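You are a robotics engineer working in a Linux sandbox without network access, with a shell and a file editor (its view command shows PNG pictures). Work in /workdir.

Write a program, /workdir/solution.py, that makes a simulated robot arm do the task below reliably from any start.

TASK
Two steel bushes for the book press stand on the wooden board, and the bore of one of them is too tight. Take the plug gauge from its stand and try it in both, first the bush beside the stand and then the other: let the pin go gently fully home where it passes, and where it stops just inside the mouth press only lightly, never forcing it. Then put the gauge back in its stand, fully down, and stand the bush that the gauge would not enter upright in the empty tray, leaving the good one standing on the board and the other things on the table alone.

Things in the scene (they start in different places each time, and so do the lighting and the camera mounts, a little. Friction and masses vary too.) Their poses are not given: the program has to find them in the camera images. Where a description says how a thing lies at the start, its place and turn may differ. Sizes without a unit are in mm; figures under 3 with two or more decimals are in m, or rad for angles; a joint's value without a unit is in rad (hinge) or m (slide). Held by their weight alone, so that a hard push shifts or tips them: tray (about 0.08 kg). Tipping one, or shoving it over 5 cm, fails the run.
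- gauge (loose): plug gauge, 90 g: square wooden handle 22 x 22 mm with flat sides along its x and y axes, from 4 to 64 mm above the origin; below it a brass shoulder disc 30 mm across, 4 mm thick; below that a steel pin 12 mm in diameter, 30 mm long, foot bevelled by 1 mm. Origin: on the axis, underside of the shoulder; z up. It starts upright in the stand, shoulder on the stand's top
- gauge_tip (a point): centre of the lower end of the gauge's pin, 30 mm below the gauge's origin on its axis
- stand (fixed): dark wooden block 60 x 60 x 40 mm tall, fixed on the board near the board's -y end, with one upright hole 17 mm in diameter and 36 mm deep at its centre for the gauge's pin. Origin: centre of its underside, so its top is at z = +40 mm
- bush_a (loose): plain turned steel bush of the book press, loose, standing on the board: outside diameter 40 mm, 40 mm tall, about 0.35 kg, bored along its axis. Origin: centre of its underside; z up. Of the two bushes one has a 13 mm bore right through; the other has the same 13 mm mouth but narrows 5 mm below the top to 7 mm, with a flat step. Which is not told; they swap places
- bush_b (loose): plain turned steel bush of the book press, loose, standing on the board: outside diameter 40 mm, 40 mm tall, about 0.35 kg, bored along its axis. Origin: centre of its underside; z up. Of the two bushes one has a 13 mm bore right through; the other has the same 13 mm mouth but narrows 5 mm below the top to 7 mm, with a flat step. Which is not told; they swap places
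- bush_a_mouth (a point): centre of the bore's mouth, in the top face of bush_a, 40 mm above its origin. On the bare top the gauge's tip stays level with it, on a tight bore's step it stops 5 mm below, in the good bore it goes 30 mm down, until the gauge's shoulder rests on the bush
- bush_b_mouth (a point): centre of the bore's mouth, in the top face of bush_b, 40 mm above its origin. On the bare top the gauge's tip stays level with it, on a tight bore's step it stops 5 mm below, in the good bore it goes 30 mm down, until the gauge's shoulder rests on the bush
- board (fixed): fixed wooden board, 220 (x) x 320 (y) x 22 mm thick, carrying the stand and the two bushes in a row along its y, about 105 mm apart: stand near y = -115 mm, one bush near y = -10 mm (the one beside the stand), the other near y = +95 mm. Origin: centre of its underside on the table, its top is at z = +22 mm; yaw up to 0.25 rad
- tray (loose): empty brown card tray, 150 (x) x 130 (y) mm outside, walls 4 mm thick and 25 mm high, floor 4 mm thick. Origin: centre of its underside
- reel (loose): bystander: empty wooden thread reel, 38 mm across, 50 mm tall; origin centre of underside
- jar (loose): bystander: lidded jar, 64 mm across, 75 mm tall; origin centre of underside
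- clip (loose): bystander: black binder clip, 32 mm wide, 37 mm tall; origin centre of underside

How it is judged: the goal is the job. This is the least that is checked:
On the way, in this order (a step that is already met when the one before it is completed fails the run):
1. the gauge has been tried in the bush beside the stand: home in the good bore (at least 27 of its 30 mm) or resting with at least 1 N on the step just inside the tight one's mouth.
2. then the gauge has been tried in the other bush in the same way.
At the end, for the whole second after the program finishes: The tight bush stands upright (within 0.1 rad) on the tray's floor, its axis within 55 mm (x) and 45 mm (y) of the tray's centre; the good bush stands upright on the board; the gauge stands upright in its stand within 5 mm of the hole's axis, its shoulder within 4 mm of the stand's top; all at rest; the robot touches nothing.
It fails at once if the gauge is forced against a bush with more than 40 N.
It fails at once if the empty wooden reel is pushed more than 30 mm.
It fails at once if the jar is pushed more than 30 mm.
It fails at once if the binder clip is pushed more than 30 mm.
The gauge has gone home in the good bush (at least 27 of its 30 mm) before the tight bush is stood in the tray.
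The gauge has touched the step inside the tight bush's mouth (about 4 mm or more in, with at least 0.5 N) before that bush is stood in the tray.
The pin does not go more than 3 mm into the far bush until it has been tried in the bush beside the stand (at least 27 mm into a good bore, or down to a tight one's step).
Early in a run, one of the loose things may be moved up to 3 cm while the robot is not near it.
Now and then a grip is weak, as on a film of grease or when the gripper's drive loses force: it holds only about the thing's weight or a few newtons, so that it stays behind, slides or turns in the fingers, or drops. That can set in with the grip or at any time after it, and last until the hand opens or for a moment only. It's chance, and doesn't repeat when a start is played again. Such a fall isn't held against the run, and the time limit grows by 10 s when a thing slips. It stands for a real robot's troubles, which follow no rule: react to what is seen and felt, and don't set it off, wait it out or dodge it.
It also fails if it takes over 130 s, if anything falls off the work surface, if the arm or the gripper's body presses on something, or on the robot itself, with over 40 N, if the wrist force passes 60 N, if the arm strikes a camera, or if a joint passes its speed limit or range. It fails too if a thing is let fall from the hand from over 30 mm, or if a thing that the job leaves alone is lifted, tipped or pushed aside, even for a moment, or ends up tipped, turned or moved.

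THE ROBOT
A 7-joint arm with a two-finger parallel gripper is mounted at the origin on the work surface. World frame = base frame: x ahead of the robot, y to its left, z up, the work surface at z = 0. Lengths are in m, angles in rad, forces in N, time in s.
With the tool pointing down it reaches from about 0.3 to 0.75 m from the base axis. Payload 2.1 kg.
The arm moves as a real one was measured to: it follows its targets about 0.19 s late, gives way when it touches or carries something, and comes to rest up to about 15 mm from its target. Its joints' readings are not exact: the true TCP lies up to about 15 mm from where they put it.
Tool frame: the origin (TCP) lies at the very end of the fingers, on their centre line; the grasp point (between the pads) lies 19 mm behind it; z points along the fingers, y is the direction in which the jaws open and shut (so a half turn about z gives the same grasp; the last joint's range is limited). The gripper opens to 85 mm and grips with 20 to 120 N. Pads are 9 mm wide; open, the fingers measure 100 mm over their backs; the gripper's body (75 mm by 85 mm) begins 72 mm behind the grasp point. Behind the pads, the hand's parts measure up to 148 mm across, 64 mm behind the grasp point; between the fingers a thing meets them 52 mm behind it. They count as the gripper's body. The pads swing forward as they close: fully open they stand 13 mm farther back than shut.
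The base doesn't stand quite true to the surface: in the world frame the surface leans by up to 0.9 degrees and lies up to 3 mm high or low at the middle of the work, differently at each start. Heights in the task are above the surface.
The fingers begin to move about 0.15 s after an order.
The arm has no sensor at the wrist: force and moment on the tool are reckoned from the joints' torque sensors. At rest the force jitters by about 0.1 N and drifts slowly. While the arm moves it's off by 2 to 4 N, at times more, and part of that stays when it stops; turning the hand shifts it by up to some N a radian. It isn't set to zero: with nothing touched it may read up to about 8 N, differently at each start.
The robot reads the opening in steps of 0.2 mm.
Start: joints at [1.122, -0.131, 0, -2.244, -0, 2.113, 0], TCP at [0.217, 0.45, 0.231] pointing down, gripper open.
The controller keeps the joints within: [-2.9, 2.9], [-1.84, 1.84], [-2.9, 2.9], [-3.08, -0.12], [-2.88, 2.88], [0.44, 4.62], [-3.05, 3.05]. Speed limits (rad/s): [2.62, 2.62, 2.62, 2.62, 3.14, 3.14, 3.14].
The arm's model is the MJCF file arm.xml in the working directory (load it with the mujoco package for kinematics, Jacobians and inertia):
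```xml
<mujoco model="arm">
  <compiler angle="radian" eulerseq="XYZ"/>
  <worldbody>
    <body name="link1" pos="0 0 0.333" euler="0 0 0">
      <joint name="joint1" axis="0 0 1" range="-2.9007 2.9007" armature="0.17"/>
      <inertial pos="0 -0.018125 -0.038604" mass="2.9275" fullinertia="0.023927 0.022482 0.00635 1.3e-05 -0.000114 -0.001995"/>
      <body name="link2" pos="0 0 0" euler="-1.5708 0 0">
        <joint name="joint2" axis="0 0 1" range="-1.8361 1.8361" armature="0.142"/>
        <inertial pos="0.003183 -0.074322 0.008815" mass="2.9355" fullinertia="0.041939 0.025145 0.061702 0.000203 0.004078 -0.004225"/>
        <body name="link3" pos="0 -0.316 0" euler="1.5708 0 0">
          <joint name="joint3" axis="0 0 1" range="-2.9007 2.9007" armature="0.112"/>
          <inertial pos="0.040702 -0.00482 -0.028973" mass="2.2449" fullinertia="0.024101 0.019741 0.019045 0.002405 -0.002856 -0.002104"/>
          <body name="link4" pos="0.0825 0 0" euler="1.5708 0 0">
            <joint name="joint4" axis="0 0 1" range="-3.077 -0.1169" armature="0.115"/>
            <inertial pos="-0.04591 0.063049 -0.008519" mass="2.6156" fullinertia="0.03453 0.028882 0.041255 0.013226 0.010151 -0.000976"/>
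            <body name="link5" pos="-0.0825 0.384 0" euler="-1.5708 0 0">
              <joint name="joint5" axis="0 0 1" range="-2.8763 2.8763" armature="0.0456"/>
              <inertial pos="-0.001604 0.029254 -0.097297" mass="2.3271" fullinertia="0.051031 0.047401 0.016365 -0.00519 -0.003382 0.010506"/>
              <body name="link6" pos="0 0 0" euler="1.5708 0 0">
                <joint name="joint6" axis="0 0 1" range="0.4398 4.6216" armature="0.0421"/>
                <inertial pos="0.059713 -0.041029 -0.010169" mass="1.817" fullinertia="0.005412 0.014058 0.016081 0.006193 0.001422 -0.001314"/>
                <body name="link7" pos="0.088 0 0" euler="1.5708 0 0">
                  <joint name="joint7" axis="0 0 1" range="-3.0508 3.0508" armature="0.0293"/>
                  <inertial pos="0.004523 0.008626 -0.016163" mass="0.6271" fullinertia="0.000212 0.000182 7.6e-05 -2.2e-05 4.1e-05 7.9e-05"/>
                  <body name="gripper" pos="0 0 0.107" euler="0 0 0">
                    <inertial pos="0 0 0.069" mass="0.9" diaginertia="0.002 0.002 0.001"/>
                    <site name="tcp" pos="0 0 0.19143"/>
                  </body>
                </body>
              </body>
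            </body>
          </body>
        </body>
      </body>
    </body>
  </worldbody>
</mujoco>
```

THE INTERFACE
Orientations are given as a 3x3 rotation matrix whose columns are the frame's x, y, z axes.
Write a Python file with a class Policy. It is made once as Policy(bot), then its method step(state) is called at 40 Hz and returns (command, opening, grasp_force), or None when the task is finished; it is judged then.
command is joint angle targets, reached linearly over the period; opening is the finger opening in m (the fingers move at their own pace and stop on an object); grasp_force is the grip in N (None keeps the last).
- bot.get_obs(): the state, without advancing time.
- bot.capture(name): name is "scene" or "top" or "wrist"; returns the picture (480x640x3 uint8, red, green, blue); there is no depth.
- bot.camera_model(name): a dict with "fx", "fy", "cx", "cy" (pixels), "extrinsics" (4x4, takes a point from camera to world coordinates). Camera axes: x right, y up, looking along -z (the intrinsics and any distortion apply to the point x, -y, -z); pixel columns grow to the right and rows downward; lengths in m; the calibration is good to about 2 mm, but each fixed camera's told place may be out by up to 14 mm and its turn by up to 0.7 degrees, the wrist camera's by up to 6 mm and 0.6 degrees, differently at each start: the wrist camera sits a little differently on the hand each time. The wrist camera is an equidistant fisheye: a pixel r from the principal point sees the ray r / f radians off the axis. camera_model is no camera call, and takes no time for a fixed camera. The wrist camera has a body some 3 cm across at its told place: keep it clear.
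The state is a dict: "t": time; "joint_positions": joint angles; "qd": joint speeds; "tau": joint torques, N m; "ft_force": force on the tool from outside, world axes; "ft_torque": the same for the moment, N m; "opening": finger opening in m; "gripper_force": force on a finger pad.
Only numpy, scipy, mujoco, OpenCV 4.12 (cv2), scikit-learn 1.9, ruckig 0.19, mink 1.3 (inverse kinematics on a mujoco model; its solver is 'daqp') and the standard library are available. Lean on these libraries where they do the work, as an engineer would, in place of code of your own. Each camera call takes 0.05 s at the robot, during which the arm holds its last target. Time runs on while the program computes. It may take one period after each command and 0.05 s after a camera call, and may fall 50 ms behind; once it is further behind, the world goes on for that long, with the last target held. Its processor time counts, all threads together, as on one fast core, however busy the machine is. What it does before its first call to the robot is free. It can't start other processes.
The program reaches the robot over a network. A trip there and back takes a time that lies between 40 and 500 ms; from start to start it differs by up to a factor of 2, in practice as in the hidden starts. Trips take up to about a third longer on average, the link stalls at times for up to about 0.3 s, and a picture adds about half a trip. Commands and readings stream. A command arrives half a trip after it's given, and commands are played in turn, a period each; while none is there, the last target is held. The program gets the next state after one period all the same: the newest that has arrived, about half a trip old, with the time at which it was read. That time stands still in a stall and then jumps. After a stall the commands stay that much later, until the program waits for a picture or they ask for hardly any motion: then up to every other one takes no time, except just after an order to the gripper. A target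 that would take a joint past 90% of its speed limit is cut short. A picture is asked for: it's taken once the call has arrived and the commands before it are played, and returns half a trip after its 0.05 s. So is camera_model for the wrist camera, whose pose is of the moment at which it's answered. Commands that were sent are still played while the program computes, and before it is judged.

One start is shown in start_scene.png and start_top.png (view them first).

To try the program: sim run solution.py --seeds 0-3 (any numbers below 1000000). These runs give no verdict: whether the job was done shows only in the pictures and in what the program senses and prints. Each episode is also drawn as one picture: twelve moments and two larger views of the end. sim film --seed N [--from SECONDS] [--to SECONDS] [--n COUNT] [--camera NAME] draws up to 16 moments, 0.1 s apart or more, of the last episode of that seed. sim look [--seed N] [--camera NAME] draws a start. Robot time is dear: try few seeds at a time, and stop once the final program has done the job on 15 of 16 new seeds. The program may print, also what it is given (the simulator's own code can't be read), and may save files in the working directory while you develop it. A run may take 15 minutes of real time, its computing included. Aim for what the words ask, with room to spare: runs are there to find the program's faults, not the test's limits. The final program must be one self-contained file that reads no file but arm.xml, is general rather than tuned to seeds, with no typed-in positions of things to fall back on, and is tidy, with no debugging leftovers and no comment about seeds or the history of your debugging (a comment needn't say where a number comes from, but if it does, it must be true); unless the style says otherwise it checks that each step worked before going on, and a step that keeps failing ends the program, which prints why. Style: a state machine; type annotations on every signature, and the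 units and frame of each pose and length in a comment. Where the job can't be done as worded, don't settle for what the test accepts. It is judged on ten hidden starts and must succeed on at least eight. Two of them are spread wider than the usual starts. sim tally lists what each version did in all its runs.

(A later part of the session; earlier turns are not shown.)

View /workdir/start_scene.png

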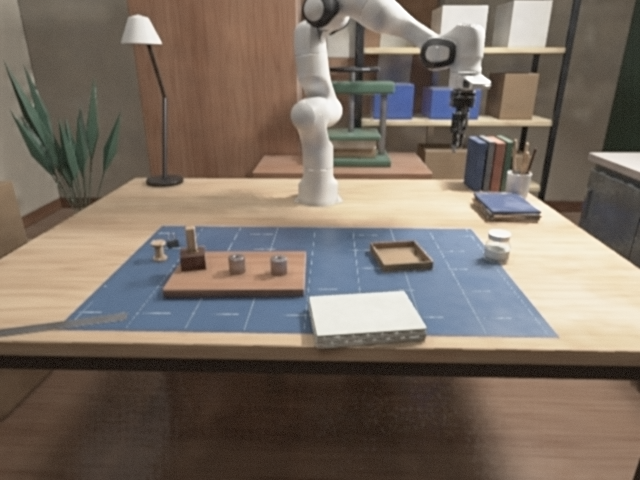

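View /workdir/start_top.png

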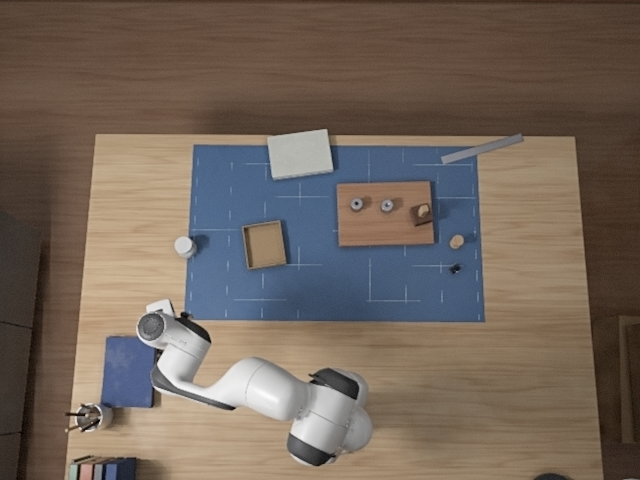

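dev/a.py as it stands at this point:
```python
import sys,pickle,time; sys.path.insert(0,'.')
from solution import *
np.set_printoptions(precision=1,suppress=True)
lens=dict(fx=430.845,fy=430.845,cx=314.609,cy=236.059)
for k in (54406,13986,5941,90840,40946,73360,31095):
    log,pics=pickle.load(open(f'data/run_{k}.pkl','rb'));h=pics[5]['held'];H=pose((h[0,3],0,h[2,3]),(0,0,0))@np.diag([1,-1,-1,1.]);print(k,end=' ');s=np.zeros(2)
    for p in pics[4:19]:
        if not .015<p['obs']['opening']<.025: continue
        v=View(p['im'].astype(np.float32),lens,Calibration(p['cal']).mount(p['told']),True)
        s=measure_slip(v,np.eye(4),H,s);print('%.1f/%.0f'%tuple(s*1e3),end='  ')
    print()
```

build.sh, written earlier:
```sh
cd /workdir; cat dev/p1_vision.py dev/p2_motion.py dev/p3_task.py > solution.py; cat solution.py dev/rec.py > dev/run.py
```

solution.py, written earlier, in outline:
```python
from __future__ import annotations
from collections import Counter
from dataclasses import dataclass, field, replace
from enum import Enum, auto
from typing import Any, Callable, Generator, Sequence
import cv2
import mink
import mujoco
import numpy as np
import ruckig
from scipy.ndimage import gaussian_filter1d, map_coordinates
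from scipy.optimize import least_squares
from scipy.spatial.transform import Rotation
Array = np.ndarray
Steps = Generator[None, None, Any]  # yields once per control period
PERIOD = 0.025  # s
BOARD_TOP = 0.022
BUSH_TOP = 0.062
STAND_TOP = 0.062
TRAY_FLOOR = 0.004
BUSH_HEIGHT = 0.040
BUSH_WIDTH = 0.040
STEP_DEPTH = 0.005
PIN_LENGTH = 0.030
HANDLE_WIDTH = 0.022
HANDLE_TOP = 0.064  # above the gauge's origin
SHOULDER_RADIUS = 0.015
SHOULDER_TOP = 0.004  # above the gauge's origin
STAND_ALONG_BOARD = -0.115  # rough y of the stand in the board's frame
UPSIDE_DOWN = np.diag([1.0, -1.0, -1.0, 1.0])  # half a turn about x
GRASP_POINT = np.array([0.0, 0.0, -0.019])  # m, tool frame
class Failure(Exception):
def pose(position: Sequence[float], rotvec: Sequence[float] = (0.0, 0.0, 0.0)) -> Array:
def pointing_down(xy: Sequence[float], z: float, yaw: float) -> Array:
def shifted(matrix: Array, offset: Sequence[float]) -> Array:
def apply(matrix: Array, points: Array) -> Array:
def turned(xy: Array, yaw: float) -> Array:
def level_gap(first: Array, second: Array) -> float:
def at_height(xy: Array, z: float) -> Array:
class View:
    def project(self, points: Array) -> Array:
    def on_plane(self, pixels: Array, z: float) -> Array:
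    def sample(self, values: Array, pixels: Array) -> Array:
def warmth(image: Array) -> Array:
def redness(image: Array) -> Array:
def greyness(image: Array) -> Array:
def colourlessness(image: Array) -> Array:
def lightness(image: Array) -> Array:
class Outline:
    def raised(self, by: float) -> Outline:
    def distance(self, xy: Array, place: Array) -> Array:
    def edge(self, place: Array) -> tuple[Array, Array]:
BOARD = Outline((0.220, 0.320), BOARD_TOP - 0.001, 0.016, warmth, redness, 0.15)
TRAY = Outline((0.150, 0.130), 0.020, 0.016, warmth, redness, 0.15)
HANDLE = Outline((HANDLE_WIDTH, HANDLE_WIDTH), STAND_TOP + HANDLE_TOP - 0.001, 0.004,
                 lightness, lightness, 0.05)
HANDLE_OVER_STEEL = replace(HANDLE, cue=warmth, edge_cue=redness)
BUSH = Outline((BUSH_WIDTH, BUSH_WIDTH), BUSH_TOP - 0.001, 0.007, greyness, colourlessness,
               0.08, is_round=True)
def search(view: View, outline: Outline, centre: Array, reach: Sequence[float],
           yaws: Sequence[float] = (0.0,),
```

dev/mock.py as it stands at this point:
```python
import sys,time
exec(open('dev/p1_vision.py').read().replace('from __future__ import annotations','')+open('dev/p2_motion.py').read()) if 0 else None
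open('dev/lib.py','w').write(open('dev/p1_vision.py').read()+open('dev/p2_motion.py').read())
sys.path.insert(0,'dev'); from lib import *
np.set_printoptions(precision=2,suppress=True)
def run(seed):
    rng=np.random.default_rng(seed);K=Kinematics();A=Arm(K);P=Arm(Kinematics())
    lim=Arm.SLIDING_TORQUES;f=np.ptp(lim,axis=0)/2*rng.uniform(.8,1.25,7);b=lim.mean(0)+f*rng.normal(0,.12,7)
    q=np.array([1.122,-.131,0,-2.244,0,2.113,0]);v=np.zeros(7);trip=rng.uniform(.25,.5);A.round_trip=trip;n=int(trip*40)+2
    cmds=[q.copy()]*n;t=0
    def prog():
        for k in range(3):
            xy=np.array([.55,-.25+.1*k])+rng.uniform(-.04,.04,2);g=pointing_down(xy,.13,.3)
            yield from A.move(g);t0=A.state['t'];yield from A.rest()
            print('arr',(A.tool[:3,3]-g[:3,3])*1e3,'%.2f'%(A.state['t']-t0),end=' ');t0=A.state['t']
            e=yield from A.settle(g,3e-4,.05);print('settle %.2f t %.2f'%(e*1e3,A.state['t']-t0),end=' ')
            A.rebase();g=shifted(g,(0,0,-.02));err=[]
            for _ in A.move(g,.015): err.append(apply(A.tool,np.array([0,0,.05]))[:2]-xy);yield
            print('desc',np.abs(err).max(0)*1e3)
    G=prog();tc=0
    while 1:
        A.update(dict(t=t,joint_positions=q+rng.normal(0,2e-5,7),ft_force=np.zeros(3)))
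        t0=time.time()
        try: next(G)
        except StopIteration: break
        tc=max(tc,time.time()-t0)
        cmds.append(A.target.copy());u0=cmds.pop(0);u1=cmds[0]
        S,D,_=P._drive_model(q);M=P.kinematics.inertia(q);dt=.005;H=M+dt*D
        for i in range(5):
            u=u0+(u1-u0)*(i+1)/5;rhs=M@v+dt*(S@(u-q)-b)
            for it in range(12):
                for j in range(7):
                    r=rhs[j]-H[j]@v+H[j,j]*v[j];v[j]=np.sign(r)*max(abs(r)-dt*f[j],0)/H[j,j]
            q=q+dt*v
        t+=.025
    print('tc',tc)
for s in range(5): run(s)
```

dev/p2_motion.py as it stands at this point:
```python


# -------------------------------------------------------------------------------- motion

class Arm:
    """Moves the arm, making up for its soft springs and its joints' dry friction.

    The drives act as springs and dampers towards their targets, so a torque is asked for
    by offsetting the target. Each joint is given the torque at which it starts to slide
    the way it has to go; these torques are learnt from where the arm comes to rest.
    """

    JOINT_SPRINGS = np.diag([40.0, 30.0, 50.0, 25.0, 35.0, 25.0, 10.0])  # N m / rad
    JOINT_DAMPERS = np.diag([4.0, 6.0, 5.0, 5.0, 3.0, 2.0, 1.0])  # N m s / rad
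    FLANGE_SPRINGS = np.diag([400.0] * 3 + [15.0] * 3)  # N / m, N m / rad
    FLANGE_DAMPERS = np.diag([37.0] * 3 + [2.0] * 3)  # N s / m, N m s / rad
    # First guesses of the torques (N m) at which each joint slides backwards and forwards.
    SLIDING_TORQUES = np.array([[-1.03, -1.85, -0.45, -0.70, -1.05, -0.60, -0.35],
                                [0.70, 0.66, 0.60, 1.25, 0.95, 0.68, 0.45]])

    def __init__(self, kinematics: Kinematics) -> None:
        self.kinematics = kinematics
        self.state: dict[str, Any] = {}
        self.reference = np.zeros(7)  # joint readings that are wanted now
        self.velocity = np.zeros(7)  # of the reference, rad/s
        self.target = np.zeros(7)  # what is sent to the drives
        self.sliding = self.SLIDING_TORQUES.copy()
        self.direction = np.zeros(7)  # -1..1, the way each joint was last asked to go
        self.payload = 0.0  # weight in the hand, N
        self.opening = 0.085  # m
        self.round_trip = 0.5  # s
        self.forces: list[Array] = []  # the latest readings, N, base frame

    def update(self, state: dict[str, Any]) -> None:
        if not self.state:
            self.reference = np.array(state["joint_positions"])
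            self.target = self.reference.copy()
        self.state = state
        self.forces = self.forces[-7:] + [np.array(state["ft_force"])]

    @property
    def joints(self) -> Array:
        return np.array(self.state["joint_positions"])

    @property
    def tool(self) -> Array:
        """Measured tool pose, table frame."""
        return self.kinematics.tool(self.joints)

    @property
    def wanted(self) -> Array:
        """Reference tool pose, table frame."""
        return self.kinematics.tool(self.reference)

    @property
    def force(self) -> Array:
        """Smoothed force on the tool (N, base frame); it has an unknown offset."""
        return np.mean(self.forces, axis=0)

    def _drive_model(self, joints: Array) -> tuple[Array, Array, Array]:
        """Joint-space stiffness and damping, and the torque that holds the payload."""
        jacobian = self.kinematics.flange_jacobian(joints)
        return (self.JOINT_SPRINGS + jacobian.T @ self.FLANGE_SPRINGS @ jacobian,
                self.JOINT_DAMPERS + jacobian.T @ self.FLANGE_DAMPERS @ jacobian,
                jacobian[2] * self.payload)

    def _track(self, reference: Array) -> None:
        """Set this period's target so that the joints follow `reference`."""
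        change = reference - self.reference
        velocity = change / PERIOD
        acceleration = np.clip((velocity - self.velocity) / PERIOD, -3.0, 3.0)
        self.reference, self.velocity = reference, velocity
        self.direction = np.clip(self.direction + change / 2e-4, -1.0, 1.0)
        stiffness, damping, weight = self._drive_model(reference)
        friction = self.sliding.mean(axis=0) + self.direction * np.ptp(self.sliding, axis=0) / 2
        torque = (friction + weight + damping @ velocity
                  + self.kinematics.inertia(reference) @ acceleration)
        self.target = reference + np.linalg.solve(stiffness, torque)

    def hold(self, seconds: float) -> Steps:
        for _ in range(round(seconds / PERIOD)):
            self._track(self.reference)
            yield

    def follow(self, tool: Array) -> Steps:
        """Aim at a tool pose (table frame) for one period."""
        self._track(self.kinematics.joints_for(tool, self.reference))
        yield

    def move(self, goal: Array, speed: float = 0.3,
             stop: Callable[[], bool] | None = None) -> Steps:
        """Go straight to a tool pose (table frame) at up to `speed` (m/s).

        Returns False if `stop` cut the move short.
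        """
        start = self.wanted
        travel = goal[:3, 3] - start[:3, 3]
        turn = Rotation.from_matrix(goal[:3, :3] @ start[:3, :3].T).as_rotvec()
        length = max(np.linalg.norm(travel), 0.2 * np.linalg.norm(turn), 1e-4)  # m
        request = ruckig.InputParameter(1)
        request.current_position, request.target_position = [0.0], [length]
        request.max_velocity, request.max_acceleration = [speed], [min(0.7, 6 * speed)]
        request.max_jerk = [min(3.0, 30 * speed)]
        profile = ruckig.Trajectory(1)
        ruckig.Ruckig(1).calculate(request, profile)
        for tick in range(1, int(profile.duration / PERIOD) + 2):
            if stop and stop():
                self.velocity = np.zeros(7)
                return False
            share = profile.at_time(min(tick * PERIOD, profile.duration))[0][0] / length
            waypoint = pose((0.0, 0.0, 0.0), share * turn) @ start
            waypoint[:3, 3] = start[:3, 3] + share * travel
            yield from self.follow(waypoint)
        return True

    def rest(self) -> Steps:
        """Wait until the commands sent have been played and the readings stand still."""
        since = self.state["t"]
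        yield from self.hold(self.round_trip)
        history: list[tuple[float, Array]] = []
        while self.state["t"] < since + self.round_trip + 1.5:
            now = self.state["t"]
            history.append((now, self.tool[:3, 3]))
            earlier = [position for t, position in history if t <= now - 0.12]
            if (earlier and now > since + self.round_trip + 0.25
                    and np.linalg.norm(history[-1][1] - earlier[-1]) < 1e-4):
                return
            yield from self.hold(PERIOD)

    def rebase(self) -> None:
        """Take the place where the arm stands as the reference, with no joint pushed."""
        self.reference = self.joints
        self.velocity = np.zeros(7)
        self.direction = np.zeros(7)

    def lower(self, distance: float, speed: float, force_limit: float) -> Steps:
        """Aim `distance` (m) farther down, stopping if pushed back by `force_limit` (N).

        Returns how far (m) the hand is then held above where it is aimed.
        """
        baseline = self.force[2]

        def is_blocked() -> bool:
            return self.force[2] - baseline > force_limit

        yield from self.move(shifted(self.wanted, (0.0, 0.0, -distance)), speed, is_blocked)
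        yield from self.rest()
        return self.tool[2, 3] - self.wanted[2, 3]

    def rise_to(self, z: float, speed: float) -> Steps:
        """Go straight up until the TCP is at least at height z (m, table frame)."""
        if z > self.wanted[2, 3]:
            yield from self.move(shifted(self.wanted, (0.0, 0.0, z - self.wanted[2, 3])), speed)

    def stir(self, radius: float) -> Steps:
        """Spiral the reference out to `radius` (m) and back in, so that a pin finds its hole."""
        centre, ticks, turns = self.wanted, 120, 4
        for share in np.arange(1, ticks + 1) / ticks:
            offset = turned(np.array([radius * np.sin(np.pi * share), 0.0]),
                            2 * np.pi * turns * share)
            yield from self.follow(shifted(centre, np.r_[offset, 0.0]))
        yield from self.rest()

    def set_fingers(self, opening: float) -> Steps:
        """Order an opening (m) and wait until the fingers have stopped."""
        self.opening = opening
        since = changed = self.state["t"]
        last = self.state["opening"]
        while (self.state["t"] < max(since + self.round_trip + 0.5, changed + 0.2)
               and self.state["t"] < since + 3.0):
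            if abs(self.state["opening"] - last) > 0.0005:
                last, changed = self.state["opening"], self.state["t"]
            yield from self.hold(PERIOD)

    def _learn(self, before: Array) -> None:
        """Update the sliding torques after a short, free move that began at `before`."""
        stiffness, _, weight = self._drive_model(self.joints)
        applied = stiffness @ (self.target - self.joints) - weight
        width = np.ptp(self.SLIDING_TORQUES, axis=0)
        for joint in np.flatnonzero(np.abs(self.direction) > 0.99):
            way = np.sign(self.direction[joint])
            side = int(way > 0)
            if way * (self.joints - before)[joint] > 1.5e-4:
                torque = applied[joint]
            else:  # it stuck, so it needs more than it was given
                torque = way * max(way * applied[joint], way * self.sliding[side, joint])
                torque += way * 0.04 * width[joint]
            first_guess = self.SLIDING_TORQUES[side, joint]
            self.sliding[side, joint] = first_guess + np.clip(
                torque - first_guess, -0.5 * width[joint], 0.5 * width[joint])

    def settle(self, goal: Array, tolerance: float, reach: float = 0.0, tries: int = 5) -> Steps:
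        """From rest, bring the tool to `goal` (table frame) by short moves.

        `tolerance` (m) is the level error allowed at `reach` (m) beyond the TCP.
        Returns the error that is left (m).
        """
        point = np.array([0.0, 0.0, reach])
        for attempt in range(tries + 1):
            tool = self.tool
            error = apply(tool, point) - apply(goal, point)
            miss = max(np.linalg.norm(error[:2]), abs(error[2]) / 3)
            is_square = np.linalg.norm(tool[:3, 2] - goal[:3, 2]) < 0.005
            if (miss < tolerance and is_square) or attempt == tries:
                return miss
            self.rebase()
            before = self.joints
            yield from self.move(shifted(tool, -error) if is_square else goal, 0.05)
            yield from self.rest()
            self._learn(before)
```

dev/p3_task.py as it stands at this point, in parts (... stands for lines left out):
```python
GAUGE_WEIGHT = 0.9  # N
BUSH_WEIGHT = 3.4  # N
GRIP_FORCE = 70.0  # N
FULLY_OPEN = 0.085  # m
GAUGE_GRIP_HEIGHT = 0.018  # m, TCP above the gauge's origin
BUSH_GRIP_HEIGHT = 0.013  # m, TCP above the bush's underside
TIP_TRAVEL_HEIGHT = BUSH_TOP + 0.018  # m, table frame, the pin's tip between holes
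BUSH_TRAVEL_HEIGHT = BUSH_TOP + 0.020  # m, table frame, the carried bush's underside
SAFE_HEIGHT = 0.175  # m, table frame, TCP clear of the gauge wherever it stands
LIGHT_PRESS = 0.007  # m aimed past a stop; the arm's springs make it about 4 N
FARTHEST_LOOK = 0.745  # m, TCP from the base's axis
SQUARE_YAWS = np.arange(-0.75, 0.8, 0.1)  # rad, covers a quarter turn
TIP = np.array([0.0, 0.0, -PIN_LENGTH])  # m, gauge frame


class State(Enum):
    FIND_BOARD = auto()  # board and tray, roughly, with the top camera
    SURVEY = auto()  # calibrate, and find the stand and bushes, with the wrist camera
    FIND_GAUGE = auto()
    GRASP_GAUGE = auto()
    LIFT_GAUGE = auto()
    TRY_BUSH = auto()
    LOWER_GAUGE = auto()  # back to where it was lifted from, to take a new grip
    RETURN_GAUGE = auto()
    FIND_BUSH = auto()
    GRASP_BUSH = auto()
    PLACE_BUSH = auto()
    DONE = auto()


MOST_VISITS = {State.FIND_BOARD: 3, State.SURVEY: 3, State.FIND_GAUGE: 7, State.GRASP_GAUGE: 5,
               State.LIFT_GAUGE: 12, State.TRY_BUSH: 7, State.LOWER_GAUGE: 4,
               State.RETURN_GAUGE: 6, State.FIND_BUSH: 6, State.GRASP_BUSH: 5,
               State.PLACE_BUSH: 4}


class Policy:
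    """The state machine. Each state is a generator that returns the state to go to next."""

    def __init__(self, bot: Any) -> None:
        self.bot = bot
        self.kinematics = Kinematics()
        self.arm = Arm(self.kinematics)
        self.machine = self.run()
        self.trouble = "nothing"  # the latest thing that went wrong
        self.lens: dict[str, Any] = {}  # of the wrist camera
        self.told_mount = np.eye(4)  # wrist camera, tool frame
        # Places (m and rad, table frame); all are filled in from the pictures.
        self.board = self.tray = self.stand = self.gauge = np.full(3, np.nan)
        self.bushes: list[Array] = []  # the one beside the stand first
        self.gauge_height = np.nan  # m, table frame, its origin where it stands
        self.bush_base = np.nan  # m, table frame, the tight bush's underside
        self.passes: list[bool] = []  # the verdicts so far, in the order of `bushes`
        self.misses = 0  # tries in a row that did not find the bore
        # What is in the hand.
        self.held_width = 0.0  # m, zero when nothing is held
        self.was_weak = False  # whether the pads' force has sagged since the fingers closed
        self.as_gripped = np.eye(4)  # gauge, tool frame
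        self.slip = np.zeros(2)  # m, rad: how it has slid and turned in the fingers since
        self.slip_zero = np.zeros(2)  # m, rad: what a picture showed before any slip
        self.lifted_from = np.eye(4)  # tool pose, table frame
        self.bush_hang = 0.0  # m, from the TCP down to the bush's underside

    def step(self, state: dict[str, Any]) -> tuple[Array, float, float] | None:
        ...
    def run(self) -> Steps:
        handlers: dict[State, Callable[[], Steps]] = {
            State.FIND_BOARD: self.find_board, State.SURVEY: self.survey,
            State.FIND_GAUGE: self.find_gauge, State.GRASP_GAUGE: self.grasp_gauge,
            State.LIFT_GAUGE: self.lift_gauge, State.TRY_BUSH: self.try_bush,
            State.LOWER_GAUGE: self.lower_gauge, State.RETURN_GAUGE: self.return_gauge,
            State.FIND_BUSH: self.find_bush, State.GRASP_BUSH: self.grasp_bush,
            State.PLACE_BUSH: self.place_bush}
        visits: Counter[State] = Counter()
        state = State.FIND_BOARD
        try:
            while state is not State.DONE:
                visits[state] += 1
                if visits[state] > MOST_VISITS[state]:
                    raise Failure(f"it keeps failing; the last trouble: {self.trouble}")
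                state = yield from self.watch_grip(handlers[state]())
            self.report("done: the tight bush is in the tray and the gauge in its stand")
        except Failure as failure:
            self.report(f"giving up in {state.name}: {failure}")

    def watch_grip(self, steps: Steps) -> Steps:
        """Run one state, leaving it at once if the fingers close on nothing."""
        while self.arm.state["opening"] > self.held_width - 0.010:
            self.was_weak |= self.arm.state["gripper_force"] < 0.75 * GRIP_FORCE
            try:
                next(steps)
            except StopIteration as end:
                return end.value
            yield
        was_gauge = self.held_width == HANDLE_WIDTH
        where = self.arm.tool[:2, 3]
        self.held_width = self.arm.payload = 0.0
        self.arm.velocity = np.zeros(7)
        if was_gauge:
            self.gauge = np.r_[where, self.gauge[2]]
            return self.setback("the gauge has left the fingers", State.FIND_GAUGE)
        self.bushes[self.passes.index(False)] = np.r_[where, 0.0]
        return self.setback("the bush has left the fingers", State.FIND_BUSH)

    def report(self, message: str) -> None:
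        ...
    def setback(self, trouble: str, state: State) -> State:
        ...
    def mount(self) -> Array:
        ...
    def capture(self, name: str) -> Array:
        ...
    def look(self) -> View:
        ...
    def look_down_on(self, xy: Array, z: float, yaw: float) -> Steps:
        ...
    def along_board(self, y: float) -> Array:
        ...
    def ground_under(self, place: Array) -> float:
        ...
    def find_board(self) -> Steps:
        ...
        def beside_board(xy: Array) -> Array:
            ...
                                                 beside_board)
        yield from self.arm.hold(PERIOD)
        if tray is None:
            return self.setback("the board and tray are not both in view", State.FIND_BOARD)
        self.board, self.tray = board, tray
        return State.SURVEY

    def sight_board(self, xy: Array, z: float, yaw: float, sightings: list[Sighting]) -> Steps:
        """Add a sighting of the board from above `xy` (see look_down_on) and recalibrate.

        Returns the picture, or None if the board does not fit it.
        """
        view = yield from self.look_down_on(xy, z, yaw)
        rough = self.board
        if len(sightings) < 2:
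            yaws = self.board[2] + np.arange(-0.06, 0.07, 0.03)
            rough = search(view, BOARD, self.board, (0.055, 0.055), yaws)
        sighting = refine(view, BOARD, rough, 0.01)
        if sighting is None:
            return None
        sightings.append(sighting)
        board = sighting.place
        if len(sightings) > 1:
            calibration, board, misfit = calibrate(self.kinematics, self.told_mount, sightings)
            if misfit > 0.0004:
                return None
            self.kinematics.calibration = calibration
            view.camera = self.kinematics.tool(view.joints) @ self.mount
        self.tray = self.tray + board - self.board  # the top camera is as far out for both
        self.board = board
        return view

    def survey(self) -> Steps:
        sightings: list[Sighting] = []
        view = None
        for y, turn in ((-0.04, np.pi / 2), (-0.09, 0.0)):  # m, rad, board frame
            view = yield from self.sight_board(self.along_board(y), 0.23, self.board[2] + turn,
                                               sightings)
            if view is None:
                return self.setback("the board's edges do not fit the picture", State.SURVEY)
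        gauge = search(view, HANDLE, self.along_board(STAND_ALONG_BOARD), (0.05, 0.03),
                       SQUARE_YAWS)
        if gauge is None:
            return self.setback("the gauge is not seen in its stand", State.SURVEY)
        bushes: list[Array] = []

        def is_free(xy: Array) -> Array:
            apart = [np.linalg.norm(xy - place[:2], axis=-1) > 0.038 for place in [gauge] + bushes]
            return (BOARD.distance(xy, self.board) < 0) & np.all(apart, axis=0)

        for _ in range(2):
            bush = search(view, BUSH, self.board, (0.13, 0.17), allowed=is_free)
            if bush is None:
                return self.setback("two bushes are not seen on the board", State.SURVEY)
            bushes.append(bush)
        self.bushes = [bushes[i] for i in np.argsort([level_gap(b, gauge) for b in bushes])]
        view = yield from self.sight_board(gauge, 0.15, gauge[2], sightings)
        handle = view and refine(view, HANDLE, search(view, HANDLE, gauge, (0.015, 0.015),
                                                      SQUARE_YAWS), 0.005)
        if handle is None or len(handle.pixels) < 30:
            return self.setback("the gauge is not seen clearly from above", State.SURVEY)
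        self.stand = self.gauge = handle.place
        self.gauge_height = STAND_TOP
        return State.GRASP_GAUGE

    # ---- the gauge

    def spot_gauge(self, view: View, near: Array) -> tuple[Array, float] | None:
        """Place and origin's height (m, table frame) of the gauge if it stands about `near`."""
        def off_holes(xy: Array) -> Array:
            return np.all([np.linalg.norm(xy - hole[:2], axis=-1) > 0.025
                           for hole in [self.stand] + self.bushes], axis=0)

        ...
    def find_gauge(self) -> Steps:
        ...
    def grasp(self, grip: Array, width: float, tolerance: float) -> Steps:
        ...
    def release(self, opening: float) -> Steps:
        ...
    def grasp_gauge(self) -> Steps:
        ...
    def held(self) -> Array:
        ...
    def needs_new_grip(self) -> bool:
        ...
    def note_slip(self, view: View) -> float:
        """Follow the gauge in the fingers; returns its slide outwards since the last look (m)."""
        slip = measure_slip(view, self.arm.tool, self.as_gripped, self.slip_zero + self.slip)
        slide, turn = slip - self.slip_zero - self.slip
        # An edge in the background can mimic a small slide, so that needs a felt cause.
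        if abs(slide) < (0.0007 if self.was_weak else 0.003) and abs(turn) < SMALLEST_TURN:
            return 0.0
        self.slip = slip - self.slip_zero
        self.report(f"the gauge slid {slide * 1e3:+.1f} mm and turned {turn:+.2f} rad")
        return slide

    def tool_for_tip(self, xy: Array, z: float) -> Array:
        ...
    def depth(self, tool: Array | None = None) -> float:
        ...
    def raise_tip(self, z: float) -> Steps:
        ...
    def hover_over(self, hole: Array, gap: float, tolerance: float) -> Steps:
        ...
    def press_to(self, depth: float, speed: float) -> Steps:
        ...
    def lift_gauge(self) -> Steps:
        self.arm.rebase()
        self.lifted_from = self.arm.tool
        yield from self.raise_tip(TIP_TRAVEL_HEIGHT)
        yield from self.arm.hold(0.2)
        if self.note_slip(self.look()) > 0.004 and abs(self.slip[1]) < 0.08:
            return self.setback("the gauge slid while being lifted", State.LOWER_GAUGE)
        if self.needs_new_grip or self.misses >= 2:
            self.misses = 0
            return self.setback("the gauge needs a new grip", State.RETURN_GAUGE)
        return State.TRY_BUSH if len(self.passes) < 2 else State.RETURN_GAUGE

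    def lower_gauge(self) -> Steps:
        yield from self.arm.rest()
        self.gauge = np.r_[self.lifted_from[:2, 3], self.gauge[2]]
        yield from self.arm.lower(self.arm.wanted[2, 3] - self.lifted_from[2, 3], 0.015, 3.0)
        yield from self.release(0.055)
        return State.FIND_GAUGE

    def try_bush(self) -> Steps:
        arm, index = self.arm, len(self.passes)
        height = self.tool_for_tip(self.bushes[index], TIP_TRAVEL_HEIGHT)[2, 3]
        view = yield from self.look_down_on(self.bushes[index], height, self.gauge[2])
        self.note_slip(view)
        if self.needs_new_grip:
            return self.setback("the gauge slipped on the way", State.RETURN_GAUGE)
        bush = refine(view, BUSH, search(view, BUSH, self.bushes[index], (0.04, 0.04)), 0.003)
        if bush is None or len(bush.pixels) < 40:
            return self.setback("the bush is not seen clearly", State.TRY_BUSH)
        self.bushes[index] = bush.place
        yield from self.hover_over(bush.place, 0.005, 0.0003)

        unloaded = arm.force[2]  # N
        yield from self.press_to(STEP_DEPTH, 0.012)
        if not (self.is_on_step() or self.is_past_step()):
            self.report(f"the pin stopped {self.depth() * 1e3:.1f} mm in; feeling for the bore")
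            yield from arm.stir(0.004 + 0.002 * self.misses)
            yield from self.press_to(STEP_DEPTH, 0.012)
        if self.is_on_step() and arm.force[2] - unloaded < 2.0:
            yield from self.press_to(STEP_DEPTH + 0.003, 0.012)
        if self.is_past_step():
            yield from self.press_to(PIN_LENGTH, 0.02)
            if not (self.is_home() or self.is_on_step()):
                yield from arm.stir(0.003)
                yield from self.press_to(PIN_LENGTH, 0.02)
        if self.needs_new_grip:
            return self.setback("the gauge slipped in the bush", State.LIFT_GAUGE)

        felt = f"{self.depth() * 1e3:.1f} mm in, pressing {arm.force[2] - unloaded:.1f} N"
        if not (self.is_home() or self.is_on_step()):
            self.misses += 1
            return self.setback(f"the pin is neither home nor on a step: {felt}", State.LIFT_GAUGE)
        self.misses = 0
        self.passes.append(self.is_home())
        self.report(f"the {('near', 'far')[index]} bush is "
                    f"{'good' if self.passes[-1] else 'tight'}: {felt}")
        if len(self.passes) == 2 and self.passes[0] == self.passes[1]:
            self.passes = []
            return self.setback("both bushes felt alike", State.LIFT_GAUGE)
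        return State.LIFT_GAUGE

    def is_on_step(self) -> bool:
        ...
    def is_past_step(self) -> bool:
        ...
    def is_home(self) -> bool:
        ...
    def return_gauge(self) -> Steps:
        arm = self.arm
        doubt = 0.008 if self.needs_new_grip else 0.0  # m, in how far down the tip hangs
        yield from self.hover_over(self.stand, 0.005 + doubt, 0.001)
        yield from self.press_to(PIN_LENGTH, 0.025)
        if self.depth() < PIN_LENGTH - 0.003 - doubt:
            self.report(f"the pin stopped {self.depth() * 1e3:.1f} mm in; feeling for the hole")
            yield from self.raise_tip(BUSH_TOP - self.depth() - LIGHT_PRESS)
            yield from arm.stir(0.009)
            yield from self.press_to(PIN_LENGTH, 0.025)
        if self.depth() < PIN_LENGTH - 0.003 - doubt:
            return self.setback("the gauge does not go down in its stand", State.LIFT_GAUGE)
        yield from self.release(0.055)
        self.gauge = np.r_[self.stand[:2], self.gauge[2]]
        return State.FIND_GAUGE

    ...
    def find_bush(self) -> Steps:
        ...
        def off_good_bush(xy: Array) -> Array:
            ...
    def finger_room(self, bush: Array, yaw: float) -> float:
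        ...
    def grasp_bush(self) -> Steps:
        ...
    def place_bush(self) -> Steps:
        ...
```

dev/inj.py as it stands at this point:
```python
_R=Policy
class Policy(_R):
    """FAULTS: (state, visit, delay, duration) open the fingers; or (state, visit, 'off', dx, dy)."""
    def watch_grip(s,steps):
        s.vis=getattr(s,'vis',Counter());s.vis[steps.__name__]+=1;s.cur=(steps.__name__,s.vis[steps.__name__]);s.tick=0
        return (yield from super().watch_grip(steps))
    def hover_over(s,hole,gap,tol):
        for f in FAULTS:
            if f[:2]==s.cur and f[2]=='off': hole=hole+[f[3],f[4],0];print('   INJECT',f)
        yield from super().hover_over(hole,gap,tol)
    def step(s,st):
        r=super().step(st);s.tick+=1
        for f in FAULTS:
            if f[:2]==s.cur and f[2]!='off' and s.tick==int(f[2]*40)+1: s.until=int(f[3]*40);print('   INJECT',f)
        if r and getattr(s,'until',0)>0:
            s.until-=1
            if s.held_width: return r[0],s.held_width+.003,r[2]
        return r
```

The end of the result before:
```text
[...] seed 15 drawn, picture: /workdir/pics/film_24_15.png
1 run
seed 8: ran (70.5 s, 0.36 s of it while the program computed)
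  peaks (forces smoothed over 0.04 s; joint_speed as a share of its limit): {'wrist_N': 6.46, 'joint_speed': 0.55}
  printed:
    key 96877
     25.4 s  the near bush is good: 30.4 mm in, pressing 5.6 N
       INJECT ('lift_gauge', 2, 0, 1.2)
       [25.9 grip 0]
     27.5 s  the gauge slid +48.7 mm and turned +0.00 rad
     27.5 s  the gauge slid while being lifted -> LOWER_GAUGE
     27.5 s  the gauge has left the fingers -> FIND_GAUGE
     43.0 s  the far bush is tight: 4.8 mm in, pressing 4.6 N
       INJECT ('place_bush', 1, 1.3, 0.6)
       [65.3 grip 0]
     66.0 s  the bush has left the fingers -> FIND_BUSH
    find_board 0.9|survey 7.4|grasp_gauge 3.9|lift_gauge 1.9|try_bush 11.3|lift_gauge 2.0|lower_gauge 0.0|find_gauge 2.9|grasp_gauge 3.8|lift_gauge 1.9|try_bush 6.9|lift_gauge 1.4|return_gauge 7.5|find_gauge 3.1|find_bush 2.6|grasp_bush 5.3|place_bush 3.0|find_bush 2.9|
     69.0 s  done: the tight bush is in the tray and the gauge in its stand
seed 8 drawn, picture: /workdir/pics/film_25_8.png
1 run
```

```bash
cd /workdir; sim film --seed 15 --from 15.3 --to 18 --n 12 --camera scene; python - <<'E'
import pickle,cv2,numpy as np
log,pics=pickle.load(open('data/run_28742.pkl','rb'))
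a=cv2.imread('pics/film_22_8.png')
cv2.imwrite('m.png',np.vstack([np.hstack([p['im'][...,::-1] for p in pics[-4:-2]]),cv2.resize(a[675:],(1280,480))]))
E
```

View /workdir/m.png

```text
picture: /workdir/pics/part_0_15.png
```

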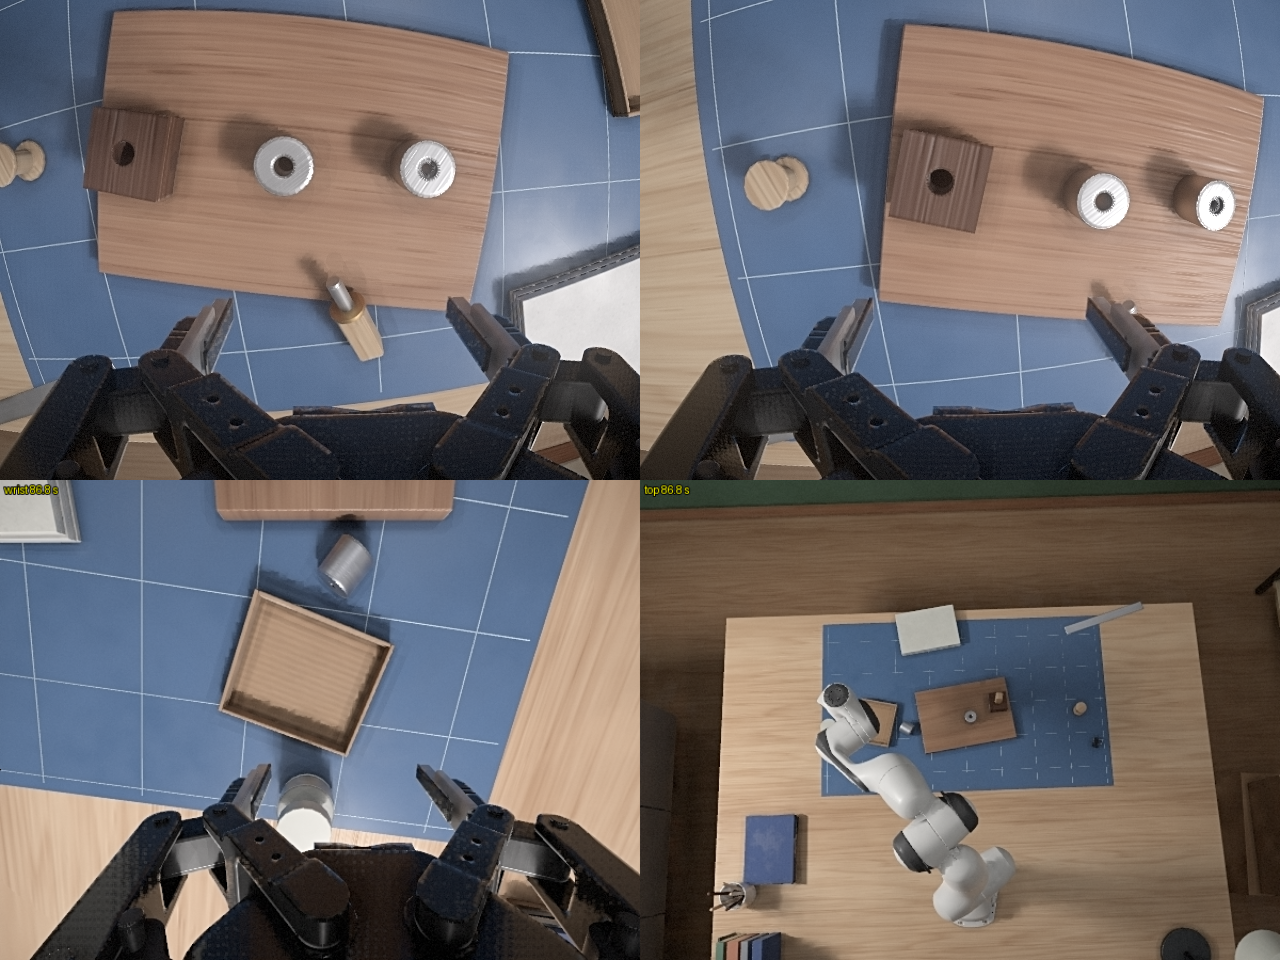

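```bash
cd /workdir; cat > dev/a.py <<'E'
import sys,pickle,glob; sys.path.insert(0,'.')
from solution import *
np.set_printoptions(precision=2,suppress=True)
lens=dict(fx=430.845,fy=430.845,cx=314.609,cy=236.059);K=Kinematics()
for f in sorted(glob.glob('data/run_*')):
    log,pics=pickle.load(open(f,'rb'));K.calibration=Calibration(pics[-1]['cal']);print(f,end=' ');b=None
    if '54406' in f or '13986' in f: continue
    for p in pics[5:]:
        if not .015<p['obs']['opening']<.025: continue
        T=K.tool(p['obs']['joint_positions']);v=View(p['im'].astype(np.float32),lens,T@K.calibration.mount(p['told']),True)
        s=search(v,BUSH,v.camera[:2,3],(.008,.008));s=refine(v,BUSH,s,.003)
        if s and len(s.pixels)>60: b=s.place;continue
        if b is not None and level_gap(T[:2,3],b)<.004 and T[2,3]>.1:
            r=refine(v,BUSH,b);r2=refine(v,BUSH,b+[.003,0,0]);r3=refine(v,BUSH,b+[0,.012,0])
            print('| z%.0f'%(T[2,3]*1e3),r and ((r.place-b)[:2]*1e3,len(r.pixels)),r2 and '%.1f'%(level_gap(r2.place,b)*1e3),r3 and len(r3.pixels),end='');b=None
    print()
E
python dev/a.py | sed 's/array//g'
```

```text
data/run_13016.pkl | z106 (([ 0.45, -0.45]), 48) 0.6 None| z100 (([ 0.43, -0.67]), 48) 0.8 42
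data/run_13986.pkl data/run_20645.pkl | z128 (([0.25, 0.55]), 50) 0.6 46| z102 (([0.44, 0.68]), 48) 0.8 None
data/run_26032.pkl | z129 (([0.62, 0.15]), 49) 0.6 None| z106 (([0.36, 0.29]), 46) 0.5 None
data/run_28742.pkl 
data/run_31095.pkl | z104 (([0.46, 0.54]), 46) 0.7 None| z129 (([0.37, 0.48]), 49) 0.6 48
data/run_37686.pkl | z105 (([0.55, 0.29]), 47) 0.6 None| z129 (([0.52, 0.09]), 50) 0.5 None
data/run_40946.pkl | z131 (([0.66, 0.45]), 49) 0.8 18| z129 (([ 0.93, -0.13]), 50) 0.9 None| z106 (([0.68, 0.58]), 46) 0.9 18
data/run_54406.pkl data/run_5941.pkl | z116 (([0.53, 0.43]), 48) 0.7 47| z116 (([0.48, 0.49]), 48) 0.7 16
data/run_60288.pkl | z129 (([ 0.54, -0.29]), 50) 0.6 None| z106 (([0.65, 0.16]), 47) 0.7 None
data/run_69380.pkl | z129 (([ 1.3 , -0.43]), 50) 1.4 None| z107 (([0.61, 0.12]), 45) 0.6 19
data/run_73360.pkl | z105 (([0.31, 0.11]), 47) 0.3 48| z129 (([ 0.44, -0.07]), 49) 0.4 None
data/run_90840.pkl | z115 (([ 0.7 , -0.08]), 48) 0.7 None| z116 (([0.83, 0.04]), 48) 0.8 None
data/run_96287.pkl | z106 (([0.54, 0.  ]), 47) 0.5 None| z129 (([ 0.82, -0.06]), 49) 0.8 None
data/run_96877.pkl | z129 (([ 0.68, -0.96]), 50) 1.2 None| z106 (([0.57, 0.19]), 46) 0.6 16
```

```bash
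cd /workdir; python - <<'E'
def rep(s,a,b):
    assert a in s,a
    return s.replace(a,b)
s=open('dev/p2_motion.py').read()
a=s.index("    def stir(");b=s.index("    def set_fingers")
s=s[:a]+'''    def stir(self, radius: float) -> Steps:
        """Press very lightly and spiral out to `radius` (m) until the hand sinks into a hole."""
        start = self.tool
        yield from self.rise_to(start[2, 3] - 0.004, 0.05)
        centre, ticks, turns = self.wanted, 160, 4
        for share in np.arange(1, ticks + 1) / ticks:
            if self.tool[2, 3] < start[2, 3] - 0.002:
                break
            offset = turned(np.array([radius * np.sqrt(share), 0.0]), 2 * np.pi * turns * share)
            yield from self.follow(shifted(centre, np.r_[offset, 0.0]))
        yield from self.move(centre, 0.05)
        yield from self.rest()
        self.rebase()

'''+s[b:]
open('dev/p2_motion.py','w').write(s)

s=open('dev/p3_task.py').read()
s=rep(s,"    TRY_BUSH = auto()\n","    SIGHT_BUSH = auto()  # again, with the gauge in hand\n    TRY_BUSH = auto()\n")
s=rep(s,'''State.LIFT_GAUGE: 12, State.TRY_BUSH: 7, State.LOWER_GAUGE: 4,
               State.RETURN_GAUGE: 6, State.FIND_BUSH: 6, State.GRASP_BUSH: 5,
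               State.PLACE_BUSH: 4}''','''State.LIFT_GAUGE: 12, State.SIGHT_BUSH: 5, State.TRY_BUSH: 8,
               State.LOWER_GAUGE: 4, State.RETURN_GAUGE: 6, State.FIND_BUSH: 6,
               State.GRASP_BUSH: 5, State.PLACE_BUSH: 4}''')
s=rep(s,'''State.LIFT_GAUGE: self.lift_gauge, State.TRY_BUSH: self.try_bush,
            State.LOWER_GAUGE: self.lower_gauge, State.RETURN_GAUGE: self.return_gauge,
            State.FIND_BUSH: self.find_bush, State.GRASP_BUSH: self.grasp_bush,
            State.PLACE_BUSH: self.place_bush}''','''State.LIFT_GAUGE: self.lift_gauge, State.SIGHT_BUSH: self.sight_bush,
            State.TRY_BUSH: self.try_bush, State.LOWER_GAUGE: self.lower_gauge,
            State.RETURN_GAUGE: self.return_gauge, State.FIND_BUSH: self.find_bush,
            State.GRASP_BUSH: self.grasp_bush, State.PLACE_BUSH: self.place_bush}''')
s=rep(s,"    SURVEY = auto()  # calibrate, and find the stand and bushes, with the wrist camera\n","    SURVEY = auto()  # calibrate, and find gauge and bushes roughly, with the wrist camera\n    MEASURE = auto()  # bushes and gauge, each from straight above\n")
s=rep(s,"MOST_VISITS = {State.FIND_BOARD: 3, State.SURVEY: 3, State.FIND_GAUGE: 7, State.GRASP_GAUGE: 5,\n               ","MOST_VISITS = {State.FIND_BOARD: 3, State.SURVEY: 3, State.MEASURE: 3, State.FIND_GAUGE: 7,\n               State.GRASP_GAUGE: 5, ")
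s=rep(s,"State.GRASP_GAUGE: 5, State.LIFT_GAUGE: 12, State.SIGHT_BUSH: 5, State.TRY_BUSH: 8,\n               State.LOWER_GAUGE: 4, State.RETURN_GAUGE: 6, State.FIND_BUSH: 6,\n               State.GRASP_BUSH: 5,","State.GRASP_GAUGE: 5, State.LIFT_GAUGE: 12, State.SIGHT_BUSH: 5,\n               State.TRY_BUSH: 8, State.LOWER_GAUGE: 4, State.RETURN_GAUGE: 6,\n               State.FIND_BUSH: 6, State.GRASP_BUSH: 5,")
s=rep(s,"State.SURVEY: self.survey,\n","State.SURVEY: self.survey,\n            State.MEASURE: self.measure,\n")
s=rep(s,"        # Places (m and rad","        self.sightings: list[Sighting] = []  # of the board, for the calibration\n        # Places (m and rad")
a=s.index("    def sight_board");b=s.index("        gauge = search(view, HANDLE, self.along_board")
s=s[:a]+'''    def recalibrate(self, views: Sequence[View]) -> bool:
        """Add the board as seen in the pictures to the calibration. False if it does not fit."""
        for view in views:
            rough = self.board
            if len(self.sightings) < 2:
                yaws = self.board[2] + np.arange(-0.06, 0.07, 0.03)
                rough = search(view, BOARD, self.board, (0.055, 0.055), yaws)
            sighting = refine(view, BOARD, rough, 0.01)
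            if sighting is None:
                return False
            self.sightings.append(sighting)
        board = self.sightings[-1].place
        if len(self.sightings) > 1:
            calibration, board, misfit = calibrate(self.kinematics, self.told_mount, self.sightings)
            if misfit > 0.0004:
                return False
            self.kinematics.calibration = calibration
            for view in views:
                view.camera = self.kinematics.tool(view.joints) @ self.mount
        self.tray = self.tray + board - self.board  # the top camera is as far out for both
        self.board = board
        return True

    def survey(self) -> Steps:
        self.sightings = []
        # A quarter turn of the hand between two pictures shows where the camera sits on it.
        for y, turn in ((-0.04, np.pi / 2), (-0.05, 0.0)):  # m, rad, board frame
            view = yield from self.look_down_on(self.along_board(y), 0.23, self.board[2] + turn)
            if not self.recalibrate([view]):
                return self.setback("the board's edges do not fit the picture", State.SURVEY)
'''.replace("(-0.05, 0.0)","(-0.09, 0.0)")+s[b:]
a=s.index("        view = yield from self.sight_board(gauge");b=s.index("        self.gauge_height = STAND_TOP\n")
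s=s[:a]+'''        self.gauge = gauge
        return State.MEASURE

    def measure(self) -> Steps:
        """All three are seen from one height and yaw, so that the camera's errors cancel."""
        views = []
        for place in (self.bushes[1], self.bushes[0], self.gauge):
            views.append((yield from self.look_down_on(place, 0.15, self.gauge[2])))
        if not self.recalibrate(views):
            return self.setback("the board's edges do not fit the pictures", State.SURVEY)
        if not (self.measure_bush(views[0], 1) and self.measure_bush(views[1], 0)):
            return self.setback("a bush is not seen clearly from above", State.SURVEY)
        rough = search(views[2], HANDLE, self.gauge, (0.015, 0.015), SQUARE_YAWS)
        handle = refine(views[2], HANDLE, rough, 0.005)
        if handle is None or len(handle.pixels) < 30:
            return self.setback("the gauge is not seen clearly from above", State.SURVEY)
        self.stand = self.gauge = handle.place
'''+s[b:]
s=rep(s,'''    # ---- the gauge
''','''    def measure_bush(self, view: View, index: int) -> bool:
        """Update a bush's place from a picture taken above it. False if it is not seen."""
        bush = refine(view, BUSH, search(view, BUSH, self.bushes[index], (0.04, 0.04)), 0.003)
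        if bush is None or len(bush.pixels) < 40:
            return False
        self.bushes[index] = bush.place
        return True

    # ---- the gauge
''')
a=s.index("    def try_bush");b=s.index("        unloaded = arm.force")
s=s[:a]+'''    def sight_bush(self) -> Steps:
        index = len(self.passes)
        yield from self.raise_tip(TIP_TRAVEL_HEIGHT)
        view = yield from self.look_down_on(self.bushes[index], self.arm.wanted[2, 3],
                                            self.gauge[2])
        if not self.measure_bush(view, index):
            return self.setback("the bush is not seen clearly", State.SIGHT_BUSH)
        self.is_freshly_sighted = True
        return State.TRY_BUSH

    def try_bush(self) -> Steps:
        arm, index = self.arm, len(self.passes)
        yield from self.hover_over(self.bushes[index], 0.005, 0.0003)
        view = self.look()
        self.note_slip(view)
        if self.needs_new_grip:
            return self.setback("the gauge slipped on the way", State.RETURN_GAUGE)
        was_sighted, self.is_freshly_sighted = self.is_freshly_sighted, False
        rim = refine(replace(view, clear=None), BUSH, self.bushes[index])  # half hidden by the gauge
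        if not (was_sighted or rim and len(rim.pixels) >= 35
                and level_gap(rim.place, self.bushes[index]) < 0.002):
            return self.setback("the bush is not where it was", State.SIGHT_BUSH)

'''+s[b:]
s=rep(s,"        self.misses = 0  # tries","        self.is_freshly_sighted = False  # the bush that is to be tried next\n        self.misses = 0  # tries")
s=rep(s,"        return State.TRY_BUSH if len(self.passes) < 2 else State.RETURN_GAUGE","""        if len(self.passes) == 2:
            return State.RETURN_GAUGE
        return State.SIGHT_BUSH if self.misses else State.TRY_BUSH""")
s=rep(s,"arm.stir(0.004 + 0.002 * self.misses)","arm.stir(0.006)")
s=rep(s,"            yield from self.raise_tip(BUSH_TOP - self.depth() - LIGHT_PRESS)\n","")
s=rep(s,'''        slip = measure_slip(view, self.arm.tool, self.as_gripped, self.slip_zero + self.slip)
''','''        if self.is_hand_empty:
            return 0.0
        slip = measure_slip(view, self.arm.tool, self.as_gripped, self.slip_zero + self.slip)
''')
a=s.index("    def watch_grip");b=s.index("        was_gauge =")
s=s[:a]+'''    @property
    def is_hand_empty(self) -> bool:
        """Whether the fingers have closed past the width of what they should hold."""
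        return bool(self.arm.state["opening"] < self.held_width - 0.010)

    def watch_grip(self, steps: Steps) -> Steps:
        """Run one state, leaving it at once if the fingers close on nothing."""
        while not self.is_hand_empty:
            self.was_weak |= self.arm.state["gripper_force"] < 0.75 * GRIP_FORCE
            try:
                next(steps)
            except StopIteration as end:
                return end.value
            yield
'''+s[b:]
open('dev/p3_task.py','w').write(s)
E
sh dev/build.sh
mk(){ (cat dev/run.py; echo "FAULTS=$2"; cat dev/inj.py) > dev/f_$1.py; }
mk a "[('try_bush',1,'off',.003,0),('try_bush',2,'off',0,-.003),('return_gauge',1,'off',.002,.005)]"
mk b "[('lift_gauge',2,0,1.2),('try_bush',2,0.55,.5)]"
sim run dev/f_a.py --seeds 16; sim run dev/f_b.py --seeds 9
```

```text
seed 16: ran (77.28 s, 0.62 s of it while the program computed)
  peaks (forces smoothed over 0.04 s; joint_speed as a share of its limit): {'wrist_N': 15.56, 'joint_speed': 0.58}
  printed:
    key 67336
       INJECT ('try_bush', 1, 'off', 0.003, 0)
     27.4 s  the pin stopped 0.8 mm in; feeling for the bore
     35.5 s  the near bush is tight: 5.7 mm in, pressing 5.4 N
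       INJECT ('try_bush', 2, 'off', 0, -0.003)
     43.3 s  the pin stopped 0.9 mm in; feeling for the bore
     53.4 s  the far bush is good: 30.7 mm in, pressing 5.0 N
       INJECT ('return_gauge', 1, 'off', 0.002, 0.005)
     60.8 s  the pin stopped 1.4 mm in; feeling for the hole
     75.6 s  giving up in FIND_GAUGE: the gauge is not standing anywhere; it may have fallen over
seed 16 drawn, picture: /workdir/pics/film_26_16.png
1 run
seed 9: ran (39.39 s, 0.52 s of it while the program computed)
  peaks (forces smoothed over 0.04 s; joint_speed as a share of its limit): {'wrist_N': 8.34, 'joint_speed': 0.57}
  printed:
    key 37686
     26.3 s  the near bush is tight: 5.6 mm in, pressing 4.9 N
       INJECT ('lift_gauge', 2, 0, 1.2)
       [26.8 grip 9]
     27.9 s  the gauge slid +27.1 mm and turned +0.00 rad
     27.9 s  the gauge slid while being lifted -> LOWER_GAUGE
       [28.6 grip 68]
     37.8 s  giving up in FIND_GAUGE: the gauge is not standing anywhere; it may have fallen over
seed 9 drawn, picture: /workdir/pics/film_27_9.png
1 run
```

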